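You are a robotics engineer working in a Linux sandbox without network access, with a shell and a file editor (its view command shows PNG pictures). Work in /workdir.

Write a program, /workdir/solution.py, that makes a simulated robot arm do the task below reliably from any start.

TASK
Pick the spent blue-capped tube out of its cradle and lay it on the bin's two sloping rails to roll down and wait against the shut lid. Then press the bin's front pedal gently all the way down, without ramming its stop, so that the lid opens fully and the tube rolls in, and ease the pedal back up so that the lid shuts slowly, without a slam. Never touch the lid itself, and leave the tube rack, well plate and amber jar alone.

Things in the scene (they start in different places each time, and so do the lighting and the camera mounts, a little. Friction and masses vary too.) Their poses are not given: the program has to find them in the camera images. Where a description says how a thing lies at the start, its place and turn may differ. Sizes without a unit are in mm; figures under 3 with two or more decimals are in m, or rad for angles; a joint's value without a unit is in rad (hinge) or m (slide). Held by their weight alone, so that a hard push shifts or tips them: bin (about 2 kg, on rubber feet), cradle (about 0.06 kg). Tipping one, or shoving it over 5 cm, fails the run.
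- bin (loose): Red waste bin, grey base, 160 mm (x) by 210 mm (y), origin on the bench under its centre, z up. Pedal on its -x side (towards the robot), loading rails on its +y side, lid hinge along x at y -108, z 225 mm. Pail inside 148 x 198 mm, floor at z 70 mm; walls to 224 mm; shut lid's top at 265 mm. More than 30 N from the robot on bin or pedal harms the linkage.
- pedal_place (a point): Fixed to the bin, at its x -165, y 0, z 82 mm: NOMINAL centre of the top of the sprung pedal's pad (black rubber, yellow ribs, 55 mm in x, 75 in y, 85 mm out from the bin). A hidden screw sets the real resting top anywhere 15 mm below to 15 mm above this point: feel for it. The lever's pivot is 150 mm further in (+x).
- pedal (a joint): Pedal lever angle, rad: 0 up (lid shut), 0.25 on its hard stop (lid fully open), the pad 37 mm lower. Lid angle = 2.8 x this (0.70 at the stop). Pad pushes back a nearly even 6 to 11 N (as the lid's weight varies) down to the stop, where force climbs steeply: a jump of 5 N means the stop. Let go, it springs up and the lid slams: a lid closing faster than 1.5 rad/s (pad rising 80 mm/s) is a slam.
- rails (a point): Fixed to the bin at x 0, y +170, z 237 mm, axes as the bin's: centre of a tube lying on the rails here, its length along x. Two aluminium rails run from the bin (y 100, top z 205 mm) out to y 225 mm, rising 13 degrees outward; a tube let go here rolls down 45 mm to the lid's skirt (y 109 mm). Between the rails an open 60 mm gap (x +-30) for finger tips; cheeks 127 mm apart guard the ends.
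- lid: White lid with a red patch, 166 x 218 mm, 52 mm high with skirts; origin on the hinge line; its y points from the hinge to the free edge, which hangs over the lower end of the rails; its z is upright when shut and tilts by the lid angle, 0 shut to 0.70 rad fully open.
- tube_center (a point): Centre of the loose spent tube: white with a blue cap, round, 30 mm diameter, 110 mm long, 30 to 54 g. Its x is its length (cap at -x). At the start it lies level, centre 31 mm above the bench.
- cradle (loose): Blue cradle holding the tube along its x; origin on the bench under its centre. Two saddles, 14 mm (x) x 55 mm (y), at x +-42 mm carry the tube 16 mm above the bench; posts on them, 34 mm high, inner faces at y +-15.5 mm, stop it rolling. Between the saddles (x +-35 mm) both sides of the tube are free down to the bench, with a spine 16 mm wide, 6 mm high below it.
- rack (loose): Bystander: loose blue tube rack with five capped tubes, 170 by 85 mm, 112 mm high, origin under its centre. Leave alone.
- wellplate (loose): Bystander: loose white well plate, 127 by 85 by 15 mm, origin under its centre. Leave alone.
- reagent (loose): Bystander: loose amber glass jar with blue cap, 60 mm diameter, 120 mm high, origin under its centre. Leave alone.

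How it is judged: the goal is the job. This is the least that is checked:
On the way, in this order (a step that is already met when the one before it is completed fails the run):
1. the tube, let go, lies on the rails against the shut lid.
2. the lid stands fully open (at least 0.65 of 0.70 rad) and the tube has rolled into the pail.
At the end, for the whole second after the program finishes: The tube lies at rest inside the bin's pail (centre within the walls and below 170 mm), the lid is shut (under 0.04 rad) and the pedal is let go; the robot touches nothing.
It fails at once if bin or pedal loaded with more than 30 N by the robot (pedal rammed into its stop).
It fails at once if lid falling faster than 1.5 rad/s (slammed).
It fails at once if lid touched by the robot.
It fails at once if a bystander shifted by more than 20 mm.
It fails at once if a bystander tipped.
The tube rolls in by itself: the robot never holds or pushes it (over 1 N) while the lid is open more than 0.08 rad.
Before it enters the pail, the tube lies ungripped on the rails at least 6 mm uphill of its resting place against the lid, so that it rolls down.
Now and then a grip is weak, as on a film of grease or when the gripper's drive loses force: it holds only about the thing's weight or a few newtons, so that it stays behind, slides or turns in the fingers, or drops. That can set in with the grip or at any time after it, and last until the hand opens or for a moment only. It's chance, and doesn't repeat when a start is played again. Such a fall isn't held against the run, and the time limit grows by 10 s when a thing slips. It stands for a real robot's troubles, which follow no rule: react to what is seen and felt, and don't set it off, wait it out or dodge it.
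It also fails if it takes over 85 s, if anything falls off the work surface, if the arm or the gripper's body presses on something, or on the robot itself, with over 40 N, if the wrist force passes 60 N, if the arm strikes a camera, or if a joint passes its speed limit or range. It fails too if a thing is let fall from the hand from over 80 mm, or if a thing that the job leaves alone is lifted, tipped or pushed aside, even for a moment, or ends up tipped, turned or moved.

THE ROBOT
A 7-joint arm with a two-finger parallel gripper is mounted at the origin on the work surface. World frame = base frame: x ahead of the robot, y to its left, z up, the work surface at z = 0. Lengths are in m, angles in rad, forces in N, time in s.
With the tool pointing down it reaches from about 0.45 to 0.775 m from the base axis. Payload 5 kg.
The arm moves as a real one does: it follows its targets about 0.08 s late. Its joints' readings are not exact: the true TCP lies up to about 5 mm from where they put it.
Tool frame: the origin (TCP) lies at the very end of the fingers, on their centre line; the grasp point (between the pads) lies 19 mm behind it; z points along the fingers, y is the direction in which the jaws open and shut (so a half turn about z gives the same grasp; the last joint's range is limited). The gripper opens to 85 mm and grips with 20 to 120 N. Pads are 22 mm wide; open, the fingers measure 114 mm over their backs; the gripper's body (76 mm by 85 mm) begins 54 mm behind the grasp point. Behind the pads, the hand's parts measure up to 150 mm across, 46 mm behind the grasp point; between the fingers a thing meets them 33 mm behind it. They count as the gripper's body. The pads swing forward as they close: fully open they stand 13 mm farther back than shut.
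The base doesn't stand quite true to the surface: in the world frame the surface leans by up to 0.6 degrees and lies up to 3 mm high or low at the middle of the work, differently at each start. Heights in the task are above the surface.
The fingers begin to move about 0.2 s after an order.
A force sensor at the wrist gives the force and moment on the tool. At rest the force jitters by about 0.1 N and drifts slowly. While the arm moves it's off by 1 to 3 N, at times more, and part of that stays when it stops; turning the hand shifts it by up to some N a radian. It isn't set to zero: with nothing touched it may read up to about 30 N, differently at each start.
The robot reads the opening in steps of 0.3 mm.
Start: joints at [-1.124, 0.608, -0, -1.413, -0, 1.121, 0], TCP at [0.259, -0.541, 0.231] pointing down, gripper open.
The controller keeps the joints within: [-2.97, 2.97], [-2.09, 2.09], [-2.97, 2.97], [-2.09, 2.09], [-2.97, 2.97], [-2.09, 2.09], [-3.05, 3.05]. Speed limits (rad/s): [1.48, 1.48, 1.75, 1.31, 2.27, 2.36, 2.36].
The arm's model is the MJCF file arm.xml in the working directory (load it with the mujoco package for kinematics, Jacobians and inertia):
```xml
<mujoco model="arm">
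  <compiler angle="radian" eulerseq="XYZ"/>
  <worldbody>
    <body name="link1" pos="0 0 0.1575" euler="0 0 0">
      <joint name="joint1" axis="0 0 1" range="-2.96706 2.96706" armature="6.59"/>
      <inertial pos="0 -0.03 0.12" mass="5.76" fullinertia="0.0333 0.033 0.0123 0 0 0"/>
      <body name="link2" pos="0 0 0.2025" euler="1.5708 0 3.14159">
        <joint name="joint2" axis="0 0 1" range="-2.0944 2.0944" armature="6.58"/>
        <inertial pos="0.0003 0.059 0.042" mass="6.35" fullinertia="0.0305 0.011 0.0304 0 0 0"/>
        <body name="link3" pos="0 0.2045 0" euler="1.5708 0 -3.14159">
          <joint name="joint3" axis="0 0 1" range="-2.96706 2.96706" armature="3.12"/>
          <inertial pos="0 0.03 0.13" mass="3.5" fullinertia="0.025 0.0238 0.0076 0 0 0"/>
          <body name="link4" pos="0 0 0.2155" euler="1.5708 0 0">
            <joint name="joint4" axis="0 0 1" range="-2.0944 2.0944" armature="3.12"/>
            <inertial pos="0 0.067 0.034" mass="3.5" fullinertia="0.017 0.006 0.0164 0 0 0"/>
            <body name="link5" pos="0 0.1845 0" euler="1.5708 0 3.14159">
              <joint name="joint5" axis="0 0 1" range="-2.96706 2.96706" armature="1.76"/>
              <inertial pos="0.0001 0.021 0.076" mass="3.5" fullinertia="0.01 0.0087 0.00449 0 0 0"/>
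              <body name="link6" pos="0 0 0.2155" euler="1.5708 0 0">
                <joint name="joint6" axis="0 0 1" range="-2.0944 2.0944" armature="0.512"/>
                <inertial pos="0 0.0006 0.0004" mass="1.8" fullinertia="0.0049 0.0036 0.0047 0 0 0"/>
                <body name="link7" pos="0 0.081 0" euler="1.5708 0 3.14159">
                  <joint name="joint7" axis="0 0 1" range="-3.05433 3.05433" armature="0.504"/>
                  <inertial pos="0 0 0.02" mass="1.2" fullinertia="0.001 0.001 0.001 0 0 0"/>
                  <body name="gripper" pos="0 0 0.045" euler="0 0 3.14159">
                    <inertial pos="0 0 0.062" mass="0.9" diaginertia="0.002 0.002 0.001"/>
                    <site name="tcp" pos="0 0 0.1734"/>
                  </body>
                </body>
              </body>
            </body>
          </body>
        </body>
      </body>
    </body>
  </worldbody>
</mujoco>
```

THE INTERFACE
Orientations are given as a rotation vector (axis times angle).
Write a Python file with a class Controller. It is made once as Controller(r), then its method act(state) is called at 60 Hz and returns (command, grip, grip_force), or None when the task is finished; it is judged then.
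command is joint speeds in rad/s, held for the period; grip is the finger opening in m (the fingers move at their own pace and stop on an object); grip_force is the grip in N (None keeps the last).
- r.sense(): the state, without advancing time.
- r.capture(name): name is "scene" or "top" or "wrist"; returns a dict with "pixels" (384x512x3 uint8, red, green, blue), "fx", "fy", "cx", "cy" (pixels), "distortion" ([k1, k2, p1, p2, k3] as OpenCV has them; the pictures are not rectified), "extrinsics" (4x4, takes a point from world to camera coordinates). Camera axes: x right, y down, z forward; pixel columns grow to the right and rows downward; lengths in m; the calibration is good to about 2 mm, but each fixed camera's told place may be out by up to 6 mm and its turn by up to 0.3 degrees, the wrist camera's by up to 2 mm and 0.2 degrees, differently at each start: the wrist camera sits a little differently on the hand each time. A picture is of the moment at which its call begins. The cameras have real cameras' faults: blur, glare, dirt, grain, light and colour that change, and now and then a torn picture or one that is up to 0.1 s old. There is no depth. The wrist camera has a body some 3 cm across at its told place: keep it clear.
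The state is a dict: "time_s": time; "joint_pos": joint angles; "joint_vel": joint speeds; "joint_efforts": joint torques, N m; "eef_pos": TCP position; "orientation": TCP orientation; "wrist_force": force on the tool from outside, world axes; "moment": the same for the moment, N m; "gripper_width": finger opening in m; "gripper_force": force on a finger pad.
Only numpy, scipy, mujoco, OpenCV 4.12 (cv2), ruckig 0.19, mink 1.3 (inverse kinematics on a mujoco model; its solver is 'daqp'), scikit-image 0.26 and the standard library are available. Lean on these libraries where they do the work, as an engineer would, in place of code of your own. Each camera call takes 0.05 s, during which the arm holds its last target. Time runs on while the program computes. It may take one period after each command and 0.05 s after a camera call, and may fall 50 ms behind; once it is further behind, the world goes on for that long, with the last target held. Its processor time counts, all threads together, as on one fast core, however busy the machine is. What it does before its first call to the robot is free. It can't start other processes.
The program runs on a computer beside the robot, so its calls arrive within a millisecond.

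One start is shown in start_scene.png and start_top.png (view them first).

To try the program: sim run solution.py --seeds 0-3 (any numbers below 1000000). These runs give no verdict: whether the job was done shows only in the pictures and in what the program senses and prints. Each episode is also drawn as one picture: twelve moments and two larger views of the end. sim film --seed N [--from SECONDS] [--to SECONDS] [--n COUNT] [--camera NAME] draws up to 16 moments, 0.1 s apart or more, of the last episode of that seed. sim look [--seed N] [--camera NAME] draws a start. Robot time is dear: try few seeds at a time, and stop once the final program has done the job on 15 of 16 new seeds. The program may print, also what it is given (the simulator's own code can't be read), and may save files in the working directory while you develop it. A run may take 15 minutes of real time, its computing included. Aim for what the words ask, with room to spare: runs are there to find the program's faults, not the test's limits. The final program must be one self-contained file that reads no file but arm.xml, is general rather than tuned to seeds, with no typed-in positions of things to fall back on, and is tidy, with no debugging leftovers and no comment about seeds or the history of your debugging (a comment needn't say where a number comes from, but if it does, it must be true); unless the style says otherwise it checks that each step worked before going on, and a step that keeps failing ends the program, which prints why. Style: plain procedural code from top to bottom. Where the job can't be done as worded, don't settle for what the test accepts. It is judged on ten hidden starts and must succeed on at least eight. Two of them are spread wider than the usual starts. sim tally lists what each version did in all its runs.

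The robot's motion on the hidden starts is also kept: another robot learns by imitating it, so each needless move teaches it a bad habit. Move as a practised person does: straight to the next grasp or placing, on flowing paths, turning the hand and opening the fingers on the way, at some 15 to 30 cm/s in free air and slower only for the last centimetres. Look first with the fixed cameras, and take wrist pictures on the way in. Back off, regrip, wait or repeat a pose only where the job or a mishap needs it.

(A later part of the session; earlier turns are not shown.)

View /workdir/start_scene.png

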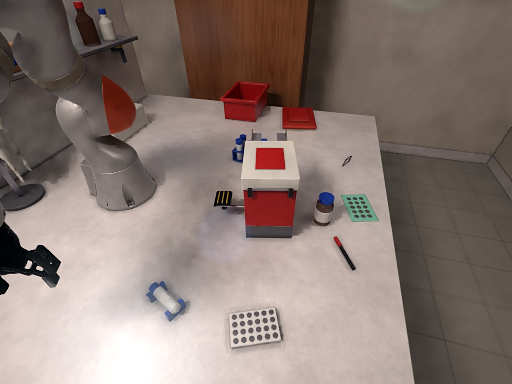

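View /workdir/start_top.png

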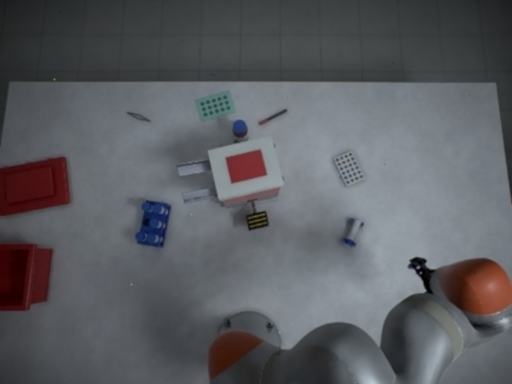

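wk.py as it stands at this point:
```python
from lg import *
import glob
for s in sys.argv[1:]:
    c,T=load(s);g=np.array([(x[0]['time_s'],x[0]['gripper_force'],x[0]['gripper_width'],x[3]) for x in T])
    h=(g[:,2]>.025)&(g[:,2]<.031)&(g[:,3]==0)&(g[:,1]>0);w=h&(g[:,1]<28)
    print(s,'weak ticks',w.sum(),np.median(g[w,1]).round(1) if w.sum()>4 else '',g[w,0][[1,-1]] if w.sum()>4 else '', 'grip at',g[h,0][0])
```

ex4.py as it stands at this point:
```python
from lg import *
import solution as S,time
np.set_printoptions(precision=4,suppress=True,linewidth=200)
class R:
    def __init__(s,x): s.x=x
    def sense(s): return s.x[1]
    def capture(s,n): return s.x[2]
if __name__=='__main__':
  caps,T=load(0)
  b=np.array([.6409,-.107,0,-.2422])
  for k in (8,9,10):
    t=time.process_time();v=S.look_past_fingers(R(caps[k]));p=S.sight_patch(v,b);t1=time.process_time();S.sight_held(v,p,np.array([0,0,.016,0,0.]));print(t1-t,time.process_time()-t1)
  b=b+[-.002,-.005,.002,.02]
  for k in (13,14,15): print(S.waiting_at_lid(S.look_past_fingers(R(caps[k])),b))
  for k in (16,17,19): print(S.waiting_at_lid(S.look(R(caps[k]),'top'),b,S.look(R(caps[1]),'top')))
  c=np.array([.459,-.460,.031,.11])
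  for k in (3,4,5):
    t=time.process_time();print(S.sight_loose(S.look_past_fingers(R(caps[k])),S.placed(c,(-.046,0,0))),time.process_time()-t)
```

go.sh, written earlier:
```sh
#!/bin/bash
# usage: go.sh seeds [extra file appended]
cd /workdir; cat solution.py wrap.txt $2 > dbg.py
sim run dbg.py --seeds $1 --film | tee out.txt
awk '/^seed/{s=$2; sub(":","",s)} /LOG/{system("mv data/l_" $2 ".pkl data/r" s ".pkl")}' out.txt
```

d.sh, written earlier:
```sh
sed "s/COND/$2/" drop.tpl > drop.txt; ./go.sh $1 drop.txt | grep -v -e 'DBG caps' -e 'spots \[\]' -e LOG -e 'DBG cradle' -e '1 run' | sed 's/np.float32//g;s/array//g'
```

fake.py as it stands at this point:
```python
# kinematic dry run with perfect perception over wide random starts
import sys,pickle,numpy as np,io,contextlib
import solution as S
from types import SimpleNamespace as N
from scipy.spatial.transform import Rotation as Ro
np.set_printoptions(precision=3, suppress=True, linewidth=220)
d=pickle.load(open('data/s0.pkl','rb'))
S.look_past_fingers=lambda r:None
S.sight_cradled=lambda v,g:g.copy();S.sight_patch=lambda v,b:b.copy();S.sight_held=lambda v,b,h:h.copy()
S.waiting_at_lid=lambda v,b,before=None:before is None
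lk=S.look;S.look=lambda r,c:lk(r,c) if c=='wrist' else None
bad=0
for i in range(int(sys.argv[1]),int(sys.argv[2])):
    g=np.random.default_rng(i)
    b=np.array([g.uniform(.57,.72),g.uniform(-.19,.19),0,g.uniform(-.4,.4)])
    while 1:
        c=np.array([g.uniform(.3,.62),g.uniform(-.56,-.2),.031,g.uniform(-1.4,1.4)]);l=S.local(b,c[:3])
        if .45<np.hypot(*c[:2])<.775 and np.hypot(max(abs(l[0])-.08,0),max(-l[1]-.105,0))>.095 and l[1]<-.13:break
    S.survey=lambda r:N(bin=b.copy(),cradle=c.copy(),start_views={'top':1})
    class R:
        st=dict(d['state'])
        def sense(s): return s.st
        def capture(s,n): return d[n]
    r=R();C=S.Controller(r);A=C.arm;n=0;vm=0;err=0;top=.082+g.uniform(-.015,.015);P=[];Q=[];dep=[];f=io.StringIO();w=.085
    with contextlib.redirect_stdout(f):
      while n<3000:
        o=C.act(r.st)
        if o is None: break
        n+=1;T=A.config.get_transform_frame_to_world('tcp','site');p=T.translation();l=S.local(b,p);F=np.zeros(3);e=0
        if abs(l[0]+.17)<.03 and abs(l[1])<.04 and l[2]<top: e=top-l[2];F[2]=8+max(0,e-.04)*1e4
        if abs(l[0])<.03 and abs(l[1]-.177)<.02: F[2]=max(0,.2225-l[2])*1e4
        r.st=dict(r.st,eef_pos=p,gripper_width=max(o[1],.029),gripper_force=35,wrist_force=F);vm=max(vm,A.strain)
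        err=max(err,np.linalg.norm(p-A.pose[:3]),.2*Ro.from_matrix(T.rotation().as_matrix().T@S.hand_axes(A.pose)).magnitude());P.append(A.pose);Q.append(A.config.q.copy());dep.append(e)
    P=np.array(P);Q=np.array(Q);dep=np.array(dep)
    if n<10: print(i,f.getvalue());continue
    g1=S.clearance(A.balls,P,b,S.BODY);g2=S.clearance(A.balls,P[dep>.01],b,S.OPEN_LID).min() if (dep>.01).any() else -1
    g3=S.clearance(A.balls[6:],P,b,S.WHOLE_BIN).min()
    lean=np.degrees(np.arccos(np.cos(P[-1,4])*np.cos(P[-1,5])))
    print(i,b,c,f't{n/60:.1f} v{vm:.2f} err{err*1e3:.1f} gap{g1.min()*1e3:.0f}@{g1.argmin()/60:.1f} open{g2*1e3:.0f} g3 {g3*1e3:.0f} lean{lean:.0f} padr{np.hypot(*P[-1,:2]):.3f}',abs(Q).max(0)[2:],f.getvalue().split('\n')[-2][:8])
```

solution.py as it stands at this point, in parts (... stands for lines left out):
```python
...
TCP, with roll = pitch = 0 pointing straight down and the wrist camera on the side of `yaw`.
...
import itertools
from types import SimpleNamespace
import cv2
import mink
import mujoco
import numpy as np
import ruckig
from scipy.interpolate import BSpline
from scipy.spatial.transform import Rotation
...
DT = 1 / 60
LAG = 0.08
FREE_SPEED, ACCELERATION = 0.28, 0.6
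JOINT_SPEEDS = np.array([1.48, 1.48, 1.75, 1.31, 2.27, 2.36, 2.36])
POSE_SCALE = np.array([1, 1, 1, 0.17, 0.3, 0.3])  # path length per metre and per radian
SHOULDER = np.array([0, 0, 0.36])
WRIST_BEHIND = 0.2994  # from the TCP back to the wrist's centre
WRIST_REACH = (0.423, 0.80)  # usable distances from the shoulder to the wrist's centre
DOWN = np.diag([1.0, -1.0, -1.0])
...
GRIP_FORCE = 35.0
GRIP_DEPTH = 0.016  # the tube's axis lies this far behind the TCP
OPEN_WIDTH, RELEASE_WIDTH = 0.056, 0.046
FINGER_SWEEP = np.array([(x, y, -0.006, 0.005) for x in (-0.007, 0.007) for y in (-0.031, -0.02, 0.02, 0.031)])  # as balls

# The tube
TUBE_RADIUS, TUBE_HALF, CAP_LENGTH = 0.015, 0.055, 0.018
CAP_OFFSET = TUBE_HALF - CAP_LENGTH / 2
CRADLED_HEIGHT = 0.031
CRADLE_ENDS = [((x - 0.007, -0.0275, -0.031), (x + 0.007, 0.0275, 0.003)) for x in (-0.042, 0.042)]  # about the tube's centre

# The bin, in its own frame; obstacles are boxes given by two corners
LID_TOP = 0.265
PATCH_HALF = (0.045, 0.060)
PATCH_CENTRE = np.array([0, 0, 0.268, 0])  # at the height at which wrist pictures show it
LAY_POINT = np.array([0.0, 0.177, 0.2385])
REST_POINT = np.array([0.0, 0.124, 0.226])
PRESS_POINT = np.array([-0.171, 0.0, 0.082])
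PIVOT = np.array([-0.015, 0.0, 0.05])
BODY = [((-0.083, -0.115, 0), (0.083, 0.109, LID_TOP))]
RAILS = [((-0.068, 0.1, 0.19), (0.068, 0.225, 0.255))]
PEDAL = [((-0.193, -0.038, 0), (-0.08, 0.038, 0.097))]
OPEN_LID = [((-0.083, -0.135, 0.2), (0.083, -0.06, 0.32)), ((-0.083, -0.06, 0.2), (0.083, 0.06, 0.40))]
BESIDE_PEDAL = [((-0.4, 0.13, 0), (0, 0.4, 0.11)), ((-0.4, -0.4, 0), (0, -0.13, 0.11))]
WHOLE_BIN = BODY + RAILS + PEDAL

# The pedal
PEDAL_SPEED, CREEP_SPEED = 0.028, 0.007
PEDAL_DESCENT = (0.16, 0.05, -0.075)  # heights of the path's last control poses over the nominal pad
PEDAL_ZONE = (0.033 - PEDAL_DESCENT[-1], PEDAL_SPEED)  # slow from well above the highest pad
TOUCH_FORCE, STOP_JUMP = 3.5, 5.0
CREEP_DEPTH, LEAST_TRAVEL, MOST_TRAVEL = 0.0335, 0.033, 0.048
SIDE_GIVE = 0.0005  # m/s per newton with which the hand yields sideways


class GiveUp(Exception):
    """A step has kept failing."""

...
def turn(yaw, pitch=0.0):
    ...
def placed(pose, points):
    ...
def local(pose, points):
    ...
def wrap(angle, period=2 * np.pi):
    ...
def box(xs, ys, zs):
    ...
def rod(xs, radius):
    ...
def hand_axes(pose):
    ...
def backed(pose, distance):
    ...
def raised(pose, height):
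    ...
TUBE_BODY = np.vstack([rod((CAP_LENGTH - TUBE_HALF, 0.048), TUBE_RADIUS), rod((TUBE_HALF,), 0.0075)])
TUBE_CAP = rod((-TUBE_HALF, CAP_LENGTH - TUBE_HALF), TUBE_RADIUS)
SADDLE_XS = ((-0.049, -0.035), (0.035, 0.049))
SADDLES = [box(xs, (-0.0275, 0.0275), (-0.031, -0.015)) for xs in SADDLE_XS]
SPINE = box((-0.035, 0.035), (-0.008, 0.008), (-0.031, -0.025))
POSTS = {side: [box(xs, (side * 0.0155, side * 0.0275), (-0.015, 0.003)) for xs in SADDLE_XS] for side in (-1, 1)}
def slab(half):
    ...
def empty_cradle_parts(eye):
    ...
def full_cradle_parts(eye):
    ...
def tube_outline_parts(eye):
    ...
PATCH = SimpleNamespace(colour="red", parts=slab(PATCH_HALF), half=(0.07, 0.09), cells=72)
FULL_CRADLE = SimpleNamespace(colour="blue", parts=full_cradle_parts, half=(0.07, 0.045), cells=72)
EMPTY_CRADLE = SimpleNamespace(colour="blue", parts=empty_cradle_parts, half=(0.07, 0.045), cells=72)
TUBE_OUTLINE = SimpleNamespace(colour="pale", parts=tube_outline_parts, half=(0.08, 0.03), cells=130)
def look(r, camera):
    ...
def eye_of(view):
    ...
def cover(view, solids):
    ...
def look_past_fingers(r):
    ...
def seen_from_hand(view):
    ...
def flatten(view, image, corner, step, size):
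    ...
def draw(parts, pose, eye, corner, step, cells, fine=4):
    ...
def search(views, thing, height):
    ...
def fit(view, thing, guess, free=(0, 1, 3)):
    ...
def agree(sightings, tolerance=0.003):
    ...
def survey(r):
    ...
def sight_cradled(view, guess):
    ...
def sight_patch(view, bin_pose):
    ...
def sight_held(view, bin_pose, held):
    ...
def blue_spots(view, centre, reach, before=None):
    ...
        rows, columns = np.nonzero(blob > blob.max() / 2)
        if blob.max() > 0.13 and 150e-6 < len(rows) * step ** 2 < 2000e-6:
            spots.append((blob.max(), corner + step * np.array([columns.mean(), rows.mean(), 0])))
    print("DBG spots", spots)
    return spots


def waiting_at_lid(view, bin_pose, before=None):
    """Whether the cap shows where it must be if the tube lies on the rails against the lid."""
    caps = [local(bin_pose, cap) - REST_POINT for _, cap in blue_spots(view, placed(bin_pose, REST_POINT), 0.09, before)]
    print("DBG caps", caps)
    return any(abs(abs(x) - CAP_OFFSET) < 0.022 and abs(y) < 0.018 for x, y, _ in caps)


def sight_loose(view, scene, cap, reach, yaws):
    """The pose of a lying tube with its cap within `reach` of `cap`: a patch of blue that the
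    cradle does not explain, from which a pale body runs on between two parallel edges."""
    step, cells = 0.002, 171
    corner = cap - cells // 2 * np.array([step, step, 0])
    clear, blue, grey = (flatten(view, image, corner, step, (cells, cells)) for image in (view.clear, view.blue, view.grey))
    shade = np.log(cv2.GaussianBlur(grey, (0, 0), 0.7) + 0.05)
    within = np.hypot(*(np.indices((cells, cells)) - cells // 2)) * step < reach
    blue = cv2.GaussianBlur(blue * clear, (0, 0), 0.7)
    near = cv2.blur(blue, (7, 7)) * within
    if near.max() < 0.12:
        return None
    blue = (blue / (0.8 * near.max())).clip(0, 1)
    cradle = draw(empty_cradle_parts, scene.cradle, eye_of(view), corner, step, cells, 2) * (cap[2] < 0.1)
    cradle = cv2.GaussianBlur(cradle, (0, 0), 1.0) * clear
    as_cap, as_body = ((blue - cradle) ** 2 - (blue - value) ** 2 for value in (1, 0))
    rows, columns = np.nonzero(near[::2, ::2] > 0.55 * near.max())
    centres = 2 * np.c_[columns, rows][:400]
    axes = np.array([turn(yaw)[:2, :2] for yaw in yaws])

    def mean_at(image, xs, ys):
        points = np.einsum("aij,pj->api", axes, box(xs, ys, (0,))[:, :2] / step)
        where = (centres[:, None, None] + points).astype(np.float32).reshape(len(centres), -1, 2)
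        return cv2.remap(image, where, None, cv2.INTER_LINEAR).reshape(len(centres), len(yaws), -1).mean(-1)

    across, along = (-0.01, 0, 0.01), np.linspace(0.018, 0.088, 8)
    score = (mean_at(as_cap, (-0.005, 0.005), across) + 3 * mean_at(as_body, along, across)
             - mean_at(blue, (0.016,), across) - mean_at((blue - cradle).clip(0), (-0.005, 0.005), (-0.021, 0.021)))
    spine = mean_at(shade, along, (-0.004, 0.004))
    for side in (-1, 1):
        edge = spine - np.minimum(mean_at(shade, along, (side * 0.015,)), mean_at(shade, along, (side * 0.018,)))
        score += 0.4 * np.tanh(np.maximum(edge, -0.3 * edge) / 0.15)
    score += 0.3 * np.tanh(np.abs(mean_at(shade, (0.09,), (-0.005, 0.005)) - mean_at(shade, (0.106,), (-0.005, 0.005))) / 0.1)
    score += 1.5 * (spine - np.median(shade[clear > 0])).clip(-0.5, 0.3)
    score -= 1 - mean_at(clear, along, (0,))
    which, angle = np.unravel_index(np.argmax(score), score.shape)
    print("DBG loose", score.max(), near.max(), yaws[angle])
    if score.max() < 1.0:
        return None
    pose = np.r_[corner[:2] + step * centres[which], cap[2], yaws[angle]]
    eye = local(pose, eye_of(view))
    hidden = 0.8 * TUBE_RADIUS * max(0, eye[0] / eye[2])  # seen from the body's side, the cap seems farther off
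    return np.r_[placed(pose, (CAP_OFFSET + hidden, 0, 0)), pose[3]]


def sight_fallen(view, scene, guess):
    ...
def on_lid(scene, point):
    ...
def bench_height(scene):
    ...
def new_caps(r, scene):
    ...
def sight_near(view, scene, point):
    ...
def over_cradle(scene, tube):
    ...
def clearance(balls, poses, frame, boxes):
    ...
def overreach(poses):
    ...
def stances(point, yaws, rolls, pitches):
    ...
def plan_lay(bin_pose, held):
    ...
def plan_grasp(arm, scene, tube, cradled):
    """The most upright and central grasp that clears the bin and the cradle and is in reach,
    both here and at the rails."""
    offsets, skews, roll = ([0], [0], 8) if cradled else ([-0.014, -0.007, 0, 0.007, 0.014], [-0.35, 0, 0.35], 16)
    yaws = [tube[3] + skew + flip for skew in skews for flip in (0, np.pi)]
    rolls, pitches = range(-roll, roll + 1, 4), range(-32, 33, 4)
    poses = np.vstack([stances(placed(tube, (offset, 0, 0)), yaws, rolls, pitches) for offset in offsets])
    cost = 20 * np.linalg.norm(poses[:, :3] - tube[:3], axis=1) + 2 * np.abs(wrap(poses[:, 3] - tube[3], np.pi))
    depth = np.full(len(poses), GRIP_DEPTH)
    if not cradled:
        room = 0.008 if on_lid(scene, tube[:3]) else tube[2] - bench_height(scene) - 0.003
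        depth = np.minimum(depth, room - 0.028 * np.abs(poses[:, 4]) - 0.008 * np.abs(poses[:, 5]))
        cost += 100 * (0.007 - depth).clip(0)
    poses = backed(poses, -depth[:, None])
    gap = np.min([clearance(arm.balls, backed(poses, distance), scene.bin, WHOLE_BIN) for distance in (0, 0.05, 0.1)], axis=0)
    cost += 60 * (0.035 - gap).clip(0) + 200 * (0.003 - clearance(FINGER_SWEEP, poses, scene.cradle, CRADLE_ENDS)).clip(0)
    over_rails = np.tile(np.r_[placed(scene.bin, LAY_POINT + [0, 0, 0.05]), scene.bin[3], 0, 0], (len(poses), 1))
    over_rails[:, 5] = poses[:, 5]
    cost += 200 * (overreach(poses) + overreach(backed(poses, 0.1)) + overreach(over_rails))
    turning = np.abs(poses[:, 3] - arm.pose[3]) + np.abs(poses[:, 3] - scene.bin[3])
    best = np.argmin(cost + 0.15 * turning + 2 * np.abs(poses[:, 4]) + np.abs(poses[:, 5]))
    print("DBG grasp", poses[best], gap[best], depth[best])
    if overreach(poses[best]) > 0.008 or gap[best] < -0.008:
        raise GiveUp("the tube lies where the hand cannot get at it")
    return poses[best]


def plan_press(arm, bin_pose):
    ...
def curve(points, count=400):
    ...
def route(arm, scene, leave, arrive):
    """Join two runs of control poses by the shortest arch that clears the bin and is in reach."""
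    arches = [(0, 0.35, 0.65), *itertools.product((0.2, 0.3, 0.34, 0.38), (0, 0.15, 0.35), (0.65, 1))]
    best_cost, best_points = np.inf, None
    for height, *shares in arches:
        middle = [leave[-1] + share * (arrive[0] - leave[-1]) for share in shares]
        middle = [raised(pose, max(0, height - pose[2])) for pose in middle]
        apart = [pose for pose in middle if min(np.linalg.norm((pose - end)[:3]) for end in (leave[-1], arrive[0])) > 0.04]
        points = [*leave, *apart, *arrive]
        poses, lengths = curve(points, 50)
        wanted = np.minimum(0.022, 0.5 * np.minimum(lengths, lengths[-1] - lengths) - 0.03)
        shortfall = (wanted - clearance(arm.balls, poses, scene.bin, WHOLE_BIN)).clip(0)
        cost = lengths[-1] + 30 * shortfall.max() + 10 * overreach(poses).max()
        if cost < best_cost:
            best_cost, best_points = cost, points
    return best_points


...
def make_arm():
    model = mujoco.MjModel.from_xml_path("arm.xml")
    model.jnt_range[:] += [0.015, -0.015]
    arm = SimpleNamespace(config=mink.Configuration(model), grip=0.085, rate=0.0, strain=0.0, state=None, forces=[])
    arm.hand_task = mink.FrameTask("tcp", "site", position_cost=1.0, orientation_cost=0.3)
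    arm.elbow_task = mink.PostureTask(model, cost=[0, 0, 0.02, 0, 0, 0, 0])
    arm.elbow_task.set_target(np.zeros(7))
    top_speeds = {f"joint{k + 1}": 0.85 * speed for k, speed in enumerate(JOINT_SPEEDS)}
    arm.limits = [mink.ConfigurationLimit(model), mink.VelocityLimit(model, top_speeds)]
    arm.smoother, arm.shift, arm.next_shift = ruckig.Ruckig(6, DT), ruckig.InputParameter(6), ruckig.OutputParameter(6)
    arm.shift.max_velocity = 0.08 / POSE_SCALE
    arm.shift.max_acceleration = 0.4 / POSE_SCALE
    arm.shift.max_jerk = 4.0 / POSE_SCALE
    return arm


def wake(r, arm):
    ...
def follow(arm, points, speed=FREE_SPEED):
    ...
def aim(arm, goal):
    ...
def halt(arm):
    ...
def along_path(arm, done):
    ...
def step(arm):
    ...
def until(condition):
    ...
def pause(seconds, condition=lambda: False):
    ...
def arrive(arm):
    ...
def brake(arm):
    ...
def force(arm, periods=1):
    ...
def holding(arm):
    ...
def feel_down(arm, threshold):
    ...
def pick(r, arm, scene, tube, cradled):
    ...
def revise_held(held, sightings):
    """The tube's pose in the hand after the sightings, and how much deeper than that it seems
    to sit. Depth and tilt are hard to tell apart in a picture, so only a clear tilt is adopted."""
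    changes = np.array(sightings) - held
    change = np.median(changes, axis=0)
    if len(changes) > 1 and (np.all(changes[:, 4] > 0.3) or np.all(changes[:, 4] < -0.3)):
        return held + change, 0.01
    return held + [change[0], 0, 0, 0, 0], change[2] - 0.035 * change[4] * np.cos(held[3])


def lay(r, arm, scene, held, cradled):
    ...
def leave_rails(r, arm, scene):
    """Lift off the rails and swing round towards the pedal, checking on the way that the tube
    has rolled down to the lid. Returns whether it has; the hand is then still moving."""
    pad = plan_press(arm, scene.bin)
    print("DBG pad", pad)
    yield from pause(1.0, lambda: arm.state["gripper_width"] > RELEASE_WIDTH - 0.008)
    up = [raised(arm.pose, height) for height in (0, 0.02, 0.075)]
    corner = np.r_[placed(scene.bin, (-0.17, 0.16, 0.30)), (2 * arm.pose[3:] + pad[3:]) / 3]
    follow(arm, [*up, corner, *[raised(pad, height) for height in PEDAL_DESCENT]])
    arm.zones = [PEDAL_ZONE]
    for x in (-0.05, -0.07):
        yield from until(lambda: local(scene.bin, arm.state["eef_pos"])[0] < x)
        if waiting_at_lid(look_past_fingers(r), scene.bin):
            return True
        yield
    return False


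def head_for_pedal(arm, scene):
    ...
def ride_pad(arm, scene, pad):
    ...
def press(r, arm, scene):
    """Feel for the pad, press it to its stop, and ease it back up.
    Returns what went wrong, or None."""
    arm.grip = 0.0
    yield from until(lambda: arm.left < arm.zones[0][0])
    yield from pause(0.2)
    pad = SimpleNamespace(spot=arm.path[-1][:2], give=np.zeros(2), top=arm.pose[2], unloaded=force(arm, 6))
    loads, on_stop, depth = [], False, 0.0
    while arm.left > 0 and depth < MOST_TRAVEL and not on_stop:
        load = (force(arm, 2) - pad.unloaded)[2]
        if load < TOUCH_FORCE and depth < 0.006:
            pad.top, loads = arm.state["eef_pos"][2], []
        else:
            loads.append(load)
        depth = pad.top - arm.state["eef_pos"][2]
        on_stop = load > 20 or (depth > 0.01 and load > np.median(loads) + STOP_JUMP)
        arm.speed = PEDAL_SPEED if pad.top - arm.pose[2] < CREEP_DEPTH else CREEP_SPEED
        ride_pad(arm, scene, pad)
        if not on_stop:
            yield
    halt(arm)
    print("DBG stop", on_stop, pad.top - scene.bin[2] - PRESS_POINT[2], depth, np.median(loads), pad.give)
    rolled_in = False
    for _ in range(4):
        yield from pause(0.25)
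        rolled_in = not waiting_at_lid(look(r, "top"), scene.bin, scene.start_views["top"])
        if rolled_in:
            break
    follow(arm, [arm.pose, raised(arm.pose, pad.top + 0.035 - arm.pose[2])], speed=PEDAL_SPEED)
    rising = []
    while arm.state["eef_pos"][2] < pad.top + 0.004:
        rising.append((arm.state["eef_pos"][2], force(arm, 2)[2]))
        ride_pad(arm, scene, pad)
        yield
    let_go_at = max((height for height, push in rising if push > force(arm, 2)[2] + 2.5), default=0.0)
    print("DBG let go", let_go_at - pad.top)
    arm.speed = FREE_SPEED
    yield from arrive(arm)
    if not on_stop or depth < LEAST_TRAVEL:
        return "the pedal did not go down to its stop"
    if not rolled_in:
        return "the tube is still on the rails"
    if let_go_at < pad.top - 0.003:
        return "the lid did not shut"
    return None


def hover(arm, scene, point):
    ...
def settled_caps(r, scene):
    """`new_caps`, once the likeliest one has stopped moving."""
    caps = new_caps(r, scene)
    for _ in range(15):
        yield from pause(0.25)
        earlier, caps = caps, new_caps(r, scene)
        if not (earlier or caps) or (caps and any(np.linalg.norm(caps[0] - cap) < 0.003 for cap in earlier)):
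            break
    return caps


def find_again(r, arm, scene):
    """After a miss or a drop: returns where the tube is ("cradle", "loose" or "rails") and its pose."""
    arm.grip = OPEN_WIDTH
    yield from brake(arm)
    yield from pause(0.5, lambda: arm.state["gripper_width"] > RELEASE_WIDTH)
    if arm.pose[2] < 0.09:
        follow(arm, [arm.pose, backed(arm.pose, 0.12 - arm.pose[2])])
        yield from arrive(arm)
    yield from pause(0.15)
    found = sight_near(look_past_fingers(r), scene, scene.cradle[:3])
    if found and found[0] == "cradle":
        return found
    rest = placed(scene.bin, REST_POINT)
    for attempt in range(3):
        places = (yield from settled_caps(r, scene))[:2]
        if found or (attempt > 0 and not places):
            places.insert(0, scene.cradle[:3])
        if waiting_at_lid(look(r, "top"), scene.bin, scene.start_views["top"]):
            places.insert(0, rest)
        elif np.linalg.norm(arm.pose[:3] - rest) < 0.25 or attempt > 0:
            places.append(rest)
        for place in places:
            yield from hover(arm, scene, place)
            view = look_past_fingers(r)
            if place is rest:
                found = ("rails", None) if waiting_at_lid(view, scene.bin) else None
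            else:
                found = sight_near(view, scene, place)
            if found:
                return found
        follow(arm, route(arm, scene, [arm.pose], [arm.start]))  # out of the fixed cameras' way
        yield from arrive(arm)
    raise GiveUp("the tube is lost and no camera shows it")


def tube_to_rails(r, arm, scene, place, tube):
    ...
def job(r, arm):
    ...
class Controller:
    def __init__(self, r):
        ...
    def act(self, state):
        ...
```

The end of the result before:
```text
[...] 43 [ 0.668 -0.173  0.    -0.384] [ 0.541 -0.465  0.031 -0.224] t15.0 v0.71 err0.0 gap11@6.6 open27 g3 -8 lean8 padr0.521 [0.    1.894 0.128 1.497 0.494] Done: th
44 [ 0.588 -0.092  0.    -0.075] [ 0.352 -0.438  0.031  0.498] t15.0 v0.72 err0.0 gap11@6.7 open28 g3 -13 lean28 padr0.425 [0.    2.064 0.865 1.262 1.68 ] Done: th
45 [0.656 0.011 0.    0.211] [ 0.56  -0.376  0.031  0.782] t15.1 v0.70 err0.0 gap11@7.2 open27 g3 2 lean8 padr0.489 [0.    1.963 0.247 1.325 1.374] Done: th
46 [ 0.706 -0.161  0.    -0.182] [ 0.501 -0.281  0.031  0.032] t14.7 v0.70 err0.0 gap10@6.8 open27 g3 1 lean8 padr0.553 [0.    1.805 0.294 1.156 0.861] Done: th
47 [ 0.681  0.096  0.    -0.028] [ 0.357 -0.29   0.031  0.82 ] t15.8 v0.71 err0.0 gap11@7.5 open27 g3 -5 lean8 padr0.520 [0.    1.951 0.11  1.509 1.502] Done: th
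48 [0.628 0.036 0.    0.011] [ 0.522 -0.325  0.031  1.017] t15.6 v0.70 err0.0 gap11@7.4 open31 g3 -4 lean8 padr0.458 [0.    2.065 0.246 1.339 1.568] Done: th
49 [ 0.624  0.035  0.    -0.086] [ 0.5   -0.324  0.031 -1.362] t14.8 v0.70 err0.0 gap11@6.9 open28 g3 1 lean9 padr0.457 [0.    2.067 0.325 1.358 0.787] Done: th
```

```bash
cd /workdir; python - <<'E'
exec(open('ed.py').read())
rep("""        poses, lengths = curve(points, 50)
        wanted = np.minimum(0.022, 0.5 * np.minimum(lengths, lengths[-1] - lengths) - 0.03)
        shortfall = (wanted - clearance(arm.balls, poses, scene.bin, WHOLE_BIN)).clip(0)
""","""        poses, lengths = curve(points, 70)
        wanted = np.minimum(0.025, np.minimum(lengths, lengths[-1] - lengths) - 0.07)  # the ends are near things on purpose
        shortfall = (wanted - clearance(balls, poses, scene.bin, WHOLE_BIN)).clip(0)
""")
rep("""    best_cost, best_points = np.inf, None
""","""    balls = np.vstack([arm.balls, TUBE_BALLS]) if holding(arm) else arm.balls
    best_cost, best_points = np.inf, None
""")
rep("CRADLED_HEIGHT = 0.031\n","TUBE_BALLS = np.array([(x, 0, -GRIP_DEPTH, 0.018) for x in (-0.04, 0.04)])  # in the tool frame, when held\nCRADLED_HEIGHT = 0.031\n")
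rep("[0.015, -0.015]","[0.02, -0.02]")
save()
E
sed -i 's/g1=S.clearance(A.balls,P,b,S.BODY)/g1=S.clearance(A.balls,P,b,S.BODY);g1[S.local(b,P[:,:3])[:,1]>.16]=1/' fake.py
OMP_NUM_THREADS=1 python fake.py 0 40 | sed 's/.*\] t/t/' | awk '{print $1,$2,$3,$4,$5}' | column -c 200; ./go.sh 16-23 | grep -v -e 'DBG spots' -e LOG -e drawn; python wk.py 16 17 18 19 20 21 22 23
```

```text
seed 16: ran (18.12 s, 0.1 s of it while the program computed)
  peaks (forces smoothed over 0.04 s; joint_speed as a share of its limit): {'wrist_N': 13.84, 'joint_speed': 0.71}
  printed:
    DBG survey [ 0.5984 -0.148   0.     -0.0797] [ 0.4868 -0.3125  0.031  -0.1909]
    DBG grasp [ 0.4955 -0.3122  0.0176 -0.1909  0.1396 -0.5585] 0.019618013601622176 0.016
    DBG cradle [0.0024 0.0005 0.0055 0.0157] 0.9549303490747582
    DBG cradle [-0.001  -0.0002  0.0016 -0.0033] 0.9559964020002983
    DBG grip 0.028971 34.25188958644867
    DBG patch [-0.0035  0.002   0.0079 -0.0403] 0.9931152176434591
    DBG held [-0.0006 -0.001  -0.0029  0.      0.0728] 0.9627478745383845
    DBG patch [ 0.0045 -0.0008 -0.0042  0.0221] 0.9987574044236291
    DBG held [-0.0006 -0.0009 -0.0027  0.      0.0576] 0.9700066360033992
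    DBG patch [ 0.0022 -0.0007 -0.0014  0.023 ] 0.9986576294225304
    DBG held [-0.0006 -0.0007 -0.0021  0.      0.0433] 0.9674312779280969
    DBG touch True True -0.0047145107253454685 [ 0.     -0.     -0.0004]
    DBG pad [ 0.4289 -0.1333  0.0864 -1.1269  0.2094  0.1396]
    DBG caps [array([-0.0385,  0.008 ,  0.    ])]
    DBG stop True 0.0071387335199098595 0.041596370032803254 7.902855409451131 [ 0.0001 -0.0003]
    DBG caps []
    DBG let go -0.00020645156452196722
    Done: the tube is in the bin and the lid is shut.
seed 17: ran (18.19 s, 0.07 s of it while the program computed)
  peaks (forces smoothed over 0.04 s; joint_speed as a share of its limit): {'wrist_N': 15.25, 'joint_speed': 0.7}
  printed:
    DBG survey [ 0.6473 -0.1304  0.     -0.0562] [ 0.416  -0.2607  0.031   0.4713]
    DBG grasp [ 0.416  -0.2607  0.015   0.4713  0.      0.    ] 0.05668352193472098 0.016
    DBG cradle [ 0.005  -0.0035 -0.0009  0.0165] 0.9481819061600401
    DBG cradle [-0.0003 -0.0008 -0.0003 -0.0043] 0.9560477645984993
    DBG grip 0.028971 34.110260009765625
    DBG patch [ 0.0039 -0.0034  0.001   0.0099] 0.9915750111019059
    DBG held [-0.0005 -0.0011  0.0033  0.      0.0788] 0.9704801578215441
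    DBG patch [ 0.0004 -0.0002  0.0006 -0.0011] 0.9920322056991607
    DBG held [-0.0009 -0.0012  0.0021  0.      0.0883] 0.9629588528742249
    DBG touch True True -0.00020199691154993826 [ 0.     -0.      0.0011]
    DBG pad [ 0.4806 -0.1242  0.0833  0.4674  0.     -0.1396]
    DBG caps [array([-0.0489,  0.0039,  0.    ])]
    DBG stop True -0.0060547495785191335 0.04058726902981591 8.851724001761752 [-0.0001  0.0004]
    DBG caps []
    DBG let go 0.0003054470389341618
    Done: the tube is in the bin and the lid is shut.
seed 18: ran (17.63 s, 0.08 s of it while the program computed)
  peaks (forces smoothed over 0.04 s; joint_speed as a share of its limit): {'wrist_N': 12.53, 'joint_speed': 0.7}
  printed:
    DBG survey [ 0.6734 -0.0897  0.     -0.2097] [ 0.4399 -0.2737  0.031  -0.0172]
    DBG grasp [ 0.4399 -0.2737  0.015  -0.0172  0.      0.    ] 0.06876679119089218 0.016
    DBG cradle [-0.002  -0.0033 -0.0006  0.0279] 0.9418128163767915
    DBG cradle [ 0.0001 -0.0008  0.0012 -0.0019] 0.9408468488073285
    DBG grip 0.028971 34.14398789405823
    DBG patch [-0.0029 -0.0007  0.0045  0.0159] 0.9968703266560708
    DBG held [ 0.0008 -0.0012  0.011   0.      0.2338] 0.9700990723560181
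    DBG patch [ 0.0001 -0.0008  0.0001  0.0184] 0.9944235577472272
    DBG held [ 0.0012 -0.0009  0.0139  0.      0.2864] 0.9617724272056352
    DBG touch True True 0.0033454918218776553 [ 0.     -0.     -0.0012]
    DBG pad [ 0.5033 -0.0552  0.0866  0.3139  0.     -0.1396]
    DBG caps [array([-0.0486,  0.0027,  0.    ])]
    DBG stop True 0.014626738176920617 0.042366580810044824 6.968439506733831 [-0.0002  0.0002]
    DBG caps [array([ 0.0874, -0.016 ,  0.    ])]
    DBG let go -8.100613237152499e-05
    Done: the tube is in the bin and the lid is shut.
seed 19: ran (18.13 s, 0.08 s of it while the program computed)
  peaks (forces smoothed over 0.04 s; joint_speed as a share of its limit): {'wrist_N': 14.09, 'joint_speed': 0.7}
  printed:
    DBG survey [ 0.6226  0.0751  0.     -0.2161] [ 0.3821 -0.4346  0.031  -0.1857]
    DBG grasp [ 0.3821 -0.4346  0.015  -0.1857  0.      0.    ] 0.3443242003592478 0.016
    DBG cradle [-0.0001 -0.0045 -0.0051  0.0233] 0.939254393579859
    DBG cradle [-0.0014 -0.0005 -0.001  -0.0049] 0.9423523801443088
    DBG grip 0.028971 34.238444566726685
    DBG patch [ 0.0011 -0.0024 -0.0007  0.0102] 0.9960397459082752
    DBG held [-0.0005 -0.0008  0.0007  0.      0.035 ] 0.9709462220130759
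    DBG patch [-0.0001 -0.001  -0.0004  0.012 ] 0.993394888415107
    DBG held [-0.0003 -0.0005  0.0026  0.      0.0548] 0.9747386639549754
    DBG touch True True 6.812287215143104e-05 [ 0.     -0.      0.0009]
    DBG pad [ 0.4566  0.1089  0.0811  0.3075  0.     -0.1396]
    DBG caps [array([-0.0489,  0.0004,  0.    ])]
    DBG stop True -0.001053852672025693 0.04155317394205313 8.270176239125798 [0.0005 0.0001]
    DBG caps []
    DBG let go -0.00021867658958971137
    Done: the tube is in the bin and the lid is shut.
seed 20: ran (18.53 s, 0.1 s of it while the program computed)
  peaks (forces smoothed over 0.04 s; joint_speed as a share of its limit): {'wrist_N': 14.34, 'joint_speed': 0.7}
  printed:
    DBG survey [ 0.6771 -0.1169  0.      0.0109] [ 0.4635 -0.3644  0.031   0.493 ]
    DBG grasp [ 0.4635 -0.3644  0.015   0.493   0.      0.    ] 0.08886325002153572 0.016
    DBG cradle [0.0014 0.0071 0.0011 0.0113] 0.9389156967222124
    DBG cradle [-0.0007 -0.0007 -0.0008 -0.0034] 0.9343933675076496
    DBG grip 0.028971 34.20355796813965
    DBG patch [-0.0012  0.0059  0.0098  0.0148] 0.9921757714175194
    DBG held [ 0.0005 -0.0011  0.0101  0.      0.1382] 0.9701830223287726
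    DBG patch [ 0.0013 -0.0022 -0.0083  0.0107] 0.9871930069797724
    DBG held [ 0.0005 -0.0009  0.0097  0.      0.1961] 0.9595011723103422
    DBG patch [ 0.0014 -0.0013 -0.0013  0.0156] 0.9780484125525334
    DBG held [ 0.0005 -0.0008  0.0089  0.      0.1791] 0.9600008762527876
    DBG touch True True 0.0034527730122208607 [-0.      0.     -0.0049]
    DBG pad [ 0.5063 -0.1151  0.0863  0.5345  0.     -0.1396]
    DBG caps [array([-0.053 , -0.0021,  0.    ])]
    DBG stop True -0.0023039661518671067 0.04140567720286334 8.126059050497865 [-0.0004 -0.0002]
    DBG caps []
    DBG let go -3.0585334546057164e-05
    Done: the tube is in the bin and the lid is shut.
seed 21: ran (17.94 s, 0.09 s of it while the program computed)
  peaks (forces smoothed over 0.04 s; joint_speed as a share of its limit): {'wrist_N': 13.86, 'joint_speed': 0.67}
  printed:
    DBG survey [ 0.617  -0.0803  0.     -0.2079] [ 0.5448 -0.379   0.031   0.6336]
    DBG grasp [ 0.5448 -0.379   0.015   0.6336  0.      0.    ] 0.10344084003541967 0.016
    DBG cradle [ 0.0017 -0.0053  0.0038  0.0249] 0.9567759682821357
    DBG cradle [-0.0004 -0.0006 -0.0007  0.0005] 0.9610348181135174
    DBG grip 0.028971 34.26422595977783
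    DBG patch [ 0.0003 -0.006   0.0017  0.0228] 0.9977112452308456
    DBG held [ 0.0009 -0.0007  0.0082  0.      0.1941] 0.975546678669502
    DBG patch [-0.     -0.0011 -0.0006  0.0264] 0.9972816551466674
    DBG held [ 0.0009 -0.0007  0.0082  0.      0.1935] 0.9763435464858103
    DBG touch True True 0.0014221690450794983 [-0.     -0.     -0.0017]
    DBG pad [ 0.4499 -0.0515  0.0834  0.3157 -0.2793  0.    ]
    DBG caps [array([-0.051 ,  0.0021,  0.    ])]
    DBG stop True 0.009235821230027544 0.04089625830250035 8.20928213684848 [ 0.0001 -0.0002]
    DBG caps []
    DBG let go 2.440059922645399e-05
    Done: the tube is in the bin and the lid is shut.
seed 22: ran (18.1 s, 0.08 s of it while the program computed)
  peaks (forces smoothed over 0.04 s; joint_speed as a share of its limit): {'wrist_N': 13.54, 'joint_speed': 0.7}
  printed:
    DBG survey [ 0.6676 -0.0228  0.      0.0727] [ 0.4655 -0.4496  0.031  -0.498 ]
    DBG grasp [ 0.4655 -0.4496  0.015  -0.498   0.      0.    ] 0.2402805815750549 0.016
    DBG cradle [ 0.0052  0.0012 -0.0012  0.0007] 0.9495168671857347
    DBG cradle [-0.0013  0.     -0.0038  0.0032] 0.952529402558841
    DBG cradle [-0.0008 -0.0003  0.0009  0.0041] 0.9570079985091496
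    DBG grip 0.028971 34.27964687347412
    DBG patch [ 0.0018  0.0034 -0.0025  0.0275] 0.9989160689442824
    DBG held [ 0.0012 -0.001   0.0097  0.      0.226 ] 0.977365861516649
    DBG patch [ 0.0005 -0.0007 -0.0003  0.0284] 0.9983859870721803
    DBG held [ 0.0011 -0.001   0.0082  0.      0.1929] 0.9767536636072985
    DBG touch True True 0.0016096514817327233 [ 0.     -0.     -0.0025]
    DBG pad [ 0.4991 -0.0321  0.0793  0.5963  0.     -0.1396]
    DBG caps [array([-0.0492,  0.0024,  0.    ])]
    DBG stop True 0.004184145889519833 0.04142488675755272 7.776847307898944 [ 0.0004 -0.    ]
    DBG caps []
    DBG let go -8.297379223405621e-05
    Done: the tube is in the bin and the lid is shut.
seed 23: ran (18.8 s, 0.1 s of it while the program computed)
  peaks (forces smoothed over 0.04 s; joint_speed as a share of its limit): {'wrist_N': 12.69, 'joint_speed': 0.7}
  printed:
    DBG survey [ 0.6335 -0.0744  0.     -0.2003] [ 0.5858 -0.3652  0.031   0.6876]
    DBG grasp [ 0.5858 -0.3652  0.015   0.6876  0.      0.    ] 0.09041678672798559 0.016
    DBG cradle [0.0038 0.     0.0062 0.0137] 0.9530375147595308
    DBG cradle [-0.0003 -0.0011 -0.0009 -0.0021] 0.9586780407393938
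    DBG grip 0.028971 34.28764522075653
    DBG patch [0.0006 0.0006 0.0037 0.0239] 0.9966233441770733
    DBG held [ 0.0002 -0.0012  0.0019  0.      0.0328] 0.9748073790488387
    DBG patch [ 0.0003 -0.0004  0.      0.0213] 0.9977682583351092
    DBG held [ 0.     -0.0011  0.0014  0.     -0.0006] 0.9752101907400587
    DBG touch False True 0.0010611311793327352 [ 0.     -0.     -0.0074]
    DBG pad [ 0.4667 -0.04    0.0857  0.3233  0.     -0.1396]
    DBG caps [array([-0.0489,  0.0011,  0.    ])]
    DBG stop True 0.0068318673700611815 0.04182062977195397 6.442683261416479 [-0.0001 -0.0002]
    DBG caps [array([ 0.0911, -0.0291,  0.    ])]
    DBG let go 7.360039791737272e-06
    Done: the tube is in the bin and the lid is shut.
8 run
16 weak ticks 1   grip at 3.3
17 weak ticks 1   grip at 3.3417
18 weak ticks 1   grip at 3.1833
19 weak ticks 1   grip at 2.7167
20 weak ticks 1   grip at 3.25
21 weak ticks 1   grip at 3.4417
22 weak ticks 1   grip at 2.8333
23 weak ticks 292 14.8 [3.8667 8.8   ] grip at 3.5833
bash: column: command not found
```

```bash
cd /workdir; python - <<'E'
exec(open('ed.py').read())
rep("np.all(changes[:, 4] > 0.3) or np.all(changes[:, 4] < -0.3)","np.all(changes[:, 4] > 0.42) or np.all(changes[:, 4] < -0.3)")
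rep("60 * (0.035 - gap).clip(0) + 200 * (0.003","60 * (0.028 - gap).clip(0) + 200 * (0.003")
rep("PEDAL_SPEED, CREEP_SPEED = 0.028, 0.007","PEDAL_SPEED, CREEP_SPEED = 0.033, 0.007")
rep("= 0.0335, 0.033, 0.048","= 0.0345, 0.033, 0.048")
rep("yield from pause(0.25)\n        rolled_in = not waiting_at_lid(look(r, \"top\"), scene.bin, scene.start_views[\"top\"])",
    "yield from pause(0.35)\n        rolled_in = scene.cap_end not in cap_ends_at_lid(look(r, \"top\"), scene, scene.start_views[\"top\"])")
a=s.index("def waiting_at_lid(");b=s.index("def sight_loose(")
s=s[:a]+'''def cap_ends_at_lid(view, scene, before=None):
    """The sides (-1, +1 along the bin's x) on which a cap shows just where it must be if the
    tube lies on the rails against the lid."""
    spots = blue_spots(view, placed(scene.bin, REST_POINT), 0.09, before)
    caps = [local(scene.bin, cap) - REST_POINT for _, cap in spots]
    print("DBG caps", caps)
    return [np.sign(x) for x, y, _ in caps if abs(abs(x) - CAP_OFFSET) < 0.022 and abs(y) < 0.018]


def waiting_at_lid(view, scene):
    """Whether a wrist picture shows the tube against the lid; notes on which side its cap is."""
    ends = cap_ends_at_lid(view, scene)
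    if ends:
        scene.cap_end = min(ends)
    return bool(ends)


'''+s[b:]
rep("waiting_at_lid(look_past_fingers(r), scene.bin)","waiting_at_lid(look_past_fingers(r), scene)")
rep("waiting_at_lid(look(r, \"top\"), scene.bin, scene","cap_ends_at_lid(look(r, \"top\"), scene, scene")
rep("waiting_at_lid(view, scene.bin) else","waiting_at_lid(view, scene) else")
save()
E
cat > flip.txt <<'E'
_st = stances
def stances(point, yaws, rolls, pitches):
    return _st(point, yaws[1:] if len(yaws) == 2 else yaws, rolls, pitches)
E
cat > tilt.txt <<'E'
_pg = plan_grasp; _pk = pick
def plan_grasp(arm, scene, tube, cradled):
    g = backed(_pg(arm, scene, tube, cradled), .016); g[5] = -0.55; return backed(g, -.016)
def pick(*a):
    h = yield from _pk(*a); h[4] = 0; return h
E
F="grep -v -e spots -e LOG -e drawn -e cradle -e run$"
./go.sh 21 flip.txt | $F; ./go.sh 22 tilt.txt | $F
sh d.sh 24 "p[2]>0.28 and p[1]>-0.08" | grep -v -e patch -e held; sh d.sh 25 "p[2]>0.28 and a.left<0.14"| grep -v -e patch -e held
cat > ex9.py <<'E'
from ex4 import *
import glob,io,contextlib
for s in list(range(0,26)):
    caps=load(s)[0];V={c[0]:S.look(R(c),c[0]) for c in caps[1:3]};out=[]
    for th,h in ((S.PATCH,.265),(S.FULL_CRADLE,.031)):
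        g=S.search(V.values(),th,h)
        for n,v in V.items():
            p,m=S.fit(v,th,S.search([v],th,h));out.append(f'{n} {m:.2f} d{np.linalg.norm((p-g)[:2])*1e3:.0f}'+('' if th is S.PATCH or np.cos(p[3]-g[3])>0 else 'FLIP'))
    print(s,out)
E
python ex9.py
```

```text
seed 21: ran (17.76 s, 0.09 s of it while the program computed)
  peaks (forces smoothed over 0.04 s; joint_speed as a share of its limit): {'wrist_N': 13.92, 'joint_speed': 0.66}
  printed:
    DBG survey [ 0.617  -0.0803  0.     -0.2079] [ 0.5448 -0.379   0.031   0.6336]
    DBG grasp [ 0.5448 -0.379   0.015  -2.508   0.      0.    ] 0.10344084003541967 0.016
    DBG grip 0.028971 34.29798424243927
    DBG patch [ 0.0004 -0.0059  0.0016  0.0216] 0.9976195621767919
    DBG held [ 0.0021 -0.0015  0.0027  0.     -0.1623] 0.9751098621747301
    DBG patch [-0.0002 -0.0011 -0.0003  0.0261] 0.9972281401402535
    DBG held [ 0.0022 -0.0013  0.0027  0.     -0.1616] 0.9759145055444105
    DBG touch True True -0.002945671520661562 [ 0.     -0.     -0.0022]
    DBG pad [ 0.45   -0.0514  0.0835  0.3157 -0.2793  0.    ]
    DBG caps [array([0.043, 0.003, 0.   ])]
    DBG stop True 0.008906989002429602 0.04067487446029902 8.144817624318806 [-0.0001 -0.0002]
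    DBG caps []
    DBG let go 0.0003104061267018843
    Done: the tube is in the bin and the lid is shut.
seed 22: ran (18.59 s, 0.09 s of it while the program computed)
  peaks (forces smoothed over 0.04 s; joint_speed as a share of its limit): {'wrist_N': 13.71, 'joint_speed': 0.74}
  printed:
    DBG survey [ 0.6676 -0.0228  0.      0.0727] [ 0.4655 -0.4496  0.031  -0.498 ]
    DBG grasp [ 0.4655 -0.4496  0.015  -0.498   0.      0.    ] 0.2402805815750549 0.016
    DBG grip 0.028971 34.28542077541351
    DBG patch [ 0.0018  0.0034 -0.003   0.0277] 0.9985061083017511
    DBG held [ 0.0039 -0.0011  0.0087  0.      0.7749] 0.9704211256591221
    DBG patch [ 0.0005 -0.0006 -0.0006  0.0285] 0.9979157838269247
    DBG held [ 0.0054 -0.0008  0.0081  0.      0.8011] 0.9741922816954659
    DBG touch True False 0.01 [-0.     -0.      0.0094]
    DBG pad [ 0.4991 -0.0322  0.0787  0.5963  0.     -0.1396]
    DBG caps []
    DBG caps [array([-0.0403,  0.0039,  0.    ])]
    DBG stop True 0.004711634784669058 0.04141866091239242 7.832245679353937 [ 0.0003 -0.    ]
    DBG caps []
    DBG let go 4.601545383950412e-05
    Done: the tube is in the bin and the lid is shut.
seed 24: ran (17.77 s, 0.16 s of it while the program computed)
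  peaks (forces smoothed over 0.04 s; joint_speed as a share of its limit): {'wrist_N': 3.82, 'joint_speed': 0.5}
  printed:
    DBG survey [ 0.6821 -0.0436  0.      0.0034] [ 0.4856 -0.3945  0.031   0.5535]
    DBG grasp [ 0.4856 -0.3945  0.015   0.5535  0.      0.    ] 0.1708103617487177 0.016
    DBG grip 0.028971 34.28101658821106
    FORCED DROP 5.7 [ 0.6512 -0.0791  0.3029]
    The tube slipped out of the fingers.
    DBG in cradle 0.0 0.0
    DBG spots [((0.19542395), ([0.7959, 0.1623, 0.0101]))]
    DBG spots [((0.7075094), ([0.6139, 0.0628, 0.2785]))]
    DBG spots [((0.23419222), ([0.698 , 0.0511, 0.2785]))]
    DBG spots [((0.2638908), ([0.6479, 0.5037, 0.0101]))]
    DBG spots [((0.17709488), ([0.7964, 0.1631, 0.0101]))]
    DBG spots [((0.19350584), ([0.796 , 0.1621, 0.0101]))]
    DBG spots [((0.16226605), ([0.7221, 0.1318, 0.2245]))]
    DBG spots [((0.46417174), ([0.5429, 0.061 , 0.2785]))]
    DBG spots [((0.47278062), ([0.5909, 0.0848, 0.0101]))]
    DBG spots [((0.4618961), ([0.5429, 0.061 , 0.2785]))]
    DBG spots [((0.47076282), ([0.591 , 0.0849, 0.0101]))]
    DBG loose 1.8190747 0.4216468 0.13962634015954636
    DBG found loose [0.6466 0.0893 0.0101 0.1396] 16.35
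    DBG grasp [ 0.6366  0.0879  0.0038  0.1396  0.     -0.5585] -0.026397046164828977 0.007531957114894516
    Stopped: the tube lies where the hand cannot get at it.
seed 24 drawn, picture: /workdir/pics/film_41_24.png
seed 25: ran (22.73 s, 0.08 s of it while the program computed)
  peaks (forces smoothed over 0.04 s; joint_speed as a share of its limit): {'wrist_N': 14.58, 'joint_speed': 0.69}
  printed:
    DBG survey [ 0.624  -0.1324  0.     -0.0678] [ 0.4932 -0.3062  0.031  -0.1493]
    DBG grasp [ 0.4975 -0.3069  0.0156 -0.1493  0.     -0.2793] 0.03011391292689986 0.016
    DBG grip 0.028971 34.23645615577698
    FORCED DROP 6.0167 [ 0.6231 -0.0353  0.3039]
    The tube slipped out of the fingers.
    DBG in cradle 0.0 0.0
    DBG spots [((0.16440965), ([0.1132, 0.1321, 0.014 ]))]
    DBG spots [((0.18952598), ([0.5307, 0.5202, 0.014 ])), ((0.135767), ([0.48  , 0.5439, 0.014 ])), ((0.16262685), ([0.4642, 0.6232, 0.014 ])), ((0.2413869), ([0.5313, 0.6278, 0.014 ])), ((0.20870034), ([0.5126, 0.6788, 0.014 ]))]
    DBG spots [((0.16727407), ([0.112 , 0.1313, 0.014 ]))]
    DBG spots [((0.17415112), ([0.5282, 0.5269, 0.014 ])), ((0.14374138), ([0.4797, 0.5453, 0.014 ])), ((0.1770432), ([0.5174, 0.5606, 0.014 ])), ((0.18493275), ([0.4637, 0.625 , 0.014 ])), ((0.22153786), ([0.5314, 0.6274, 0.014 ])), ((0.16015674), ([0.5144, 0.6725, 0.014 ]))]
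    DBG spots [((0.45974115), ([0.5913, 0.0011, 0.2271]))]
    DBG found rails None 14.05
    DBG stop True -0.01099049593624947 0.04053074778072341 8.78069722157176 [-0.0001  0.    ]
    DBG let go -9.283753478170342e-05
    Done: the tube is in the bin and the lid is shut.
seed 25 drawn, picture: /workdir/pics/film_42_25.png
0 ['top 0.98 d6', 'scene 0.97 d7', 'top 0.90 d7', 'scene 0.91 d5']
1 ['top 0.99 d8', 'scene 1.00 d4', 'top 0.89 d11', 'scene 0.93 d2']
2 ['top 0.99 d4', 'scene 0.98 d7', 'top 0.88 d7', 'scene 0.86 d2']
3 ['top 0.98 d2', 'scene 1.00 d2', 'top 0.86 d2', 'scene 0.81 d3']
4 ['top 0.99 d9', 'scene 1.00 d6', 'top 0.87 d5', 'scene 0.81 d2']
5 ['top 0.98 d1', 'scene 0.96 d1', 'top 0.92 d4', 'scene 0.90 d2']
6 ['top 0.99 d7', 'scene 1.00 d4', 'top 0.87 d6', 'scene 0.81 d2']
7 ['top 0.99 d5', 'scene 0.99 d4', 'top 0.87 d5', 'scene 0.88 d1']
8 ['top 0.99 d2', 'scene 1.00 d6', 'top 0.90 d8', 'scene 0.88 d1']
9 ['top 0.98 d1', 'scene 0.92 d201', 'top 0.88 d6', 'scene 0.85 d7']
10 ['top 0.99 d4', 'scene 0.99 d6', 'top 0.87 d2', 'scene 0.83 d6']
11 ['top 0.98 d4', 'scene 1.00 d3', 'top 0.85 d4', 'scene 0.87 d3']
12 ['top 0.99 d4', 'scene 1.00 d3', 'top 0.86 d4', 'scene 0.95 d2']
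13 ['top 0.99 d6', 'scene 0.96 d6', 'top 0.86 d5', 'scene 0.89 d3']
14 ['top 0.98 d2', 'scene 1.00 d3', 'top 0.86 d3', 'scene 0.93 d4']
15 ['top 0.99 d5', 'scene 0.99 d2', 'top 0.87 d6', 'scene 0.33 d714FLIP']
16 ['top 0.99 d6', 'scene 1.00 d5', 'top 0.86 d11', 'scene 0.88 d1']
17 ['top 0.99 d6', 'scene 0.93 d197', 'top 0.90 d11', 'scene 0.81 d0']
18 ['top 0.99 d3', 'scene 1.00 d2', 'top 0.90 d4', 'scene 0.69 d1']
19 ['top 0.99 d7', 'scene 1.00 d2', 'top 0.80 d8', 'scene 0.92 d3']
20 ['top 0.98 d4', 'scene 1.00 d3', 'top 0.86 d4', 'scene 0.67 d3']
21 ['top 0.99 d7', 'scene 1.00 d5', 'top 0.81 d6', 'scene 0.87 d5']
22 ['top 0.99 d1', 'scene 1.00 d3', 'top 0.92 d6', 'scene 0.84 d2']
23 ['top 0.98 d10', 'scene 1.00 d4', 'top 0.78 d7', 'scene 0.94 d7']
24 ['top 0.99 d4', 'scene 0.98 d4', 'top 0.84 d11', 'scene 0.86 d2']
25 ['top 0.99 d7', 'scene 1.00 d3', 'top 0.86 d4', 'scene 0.93 d3']
```

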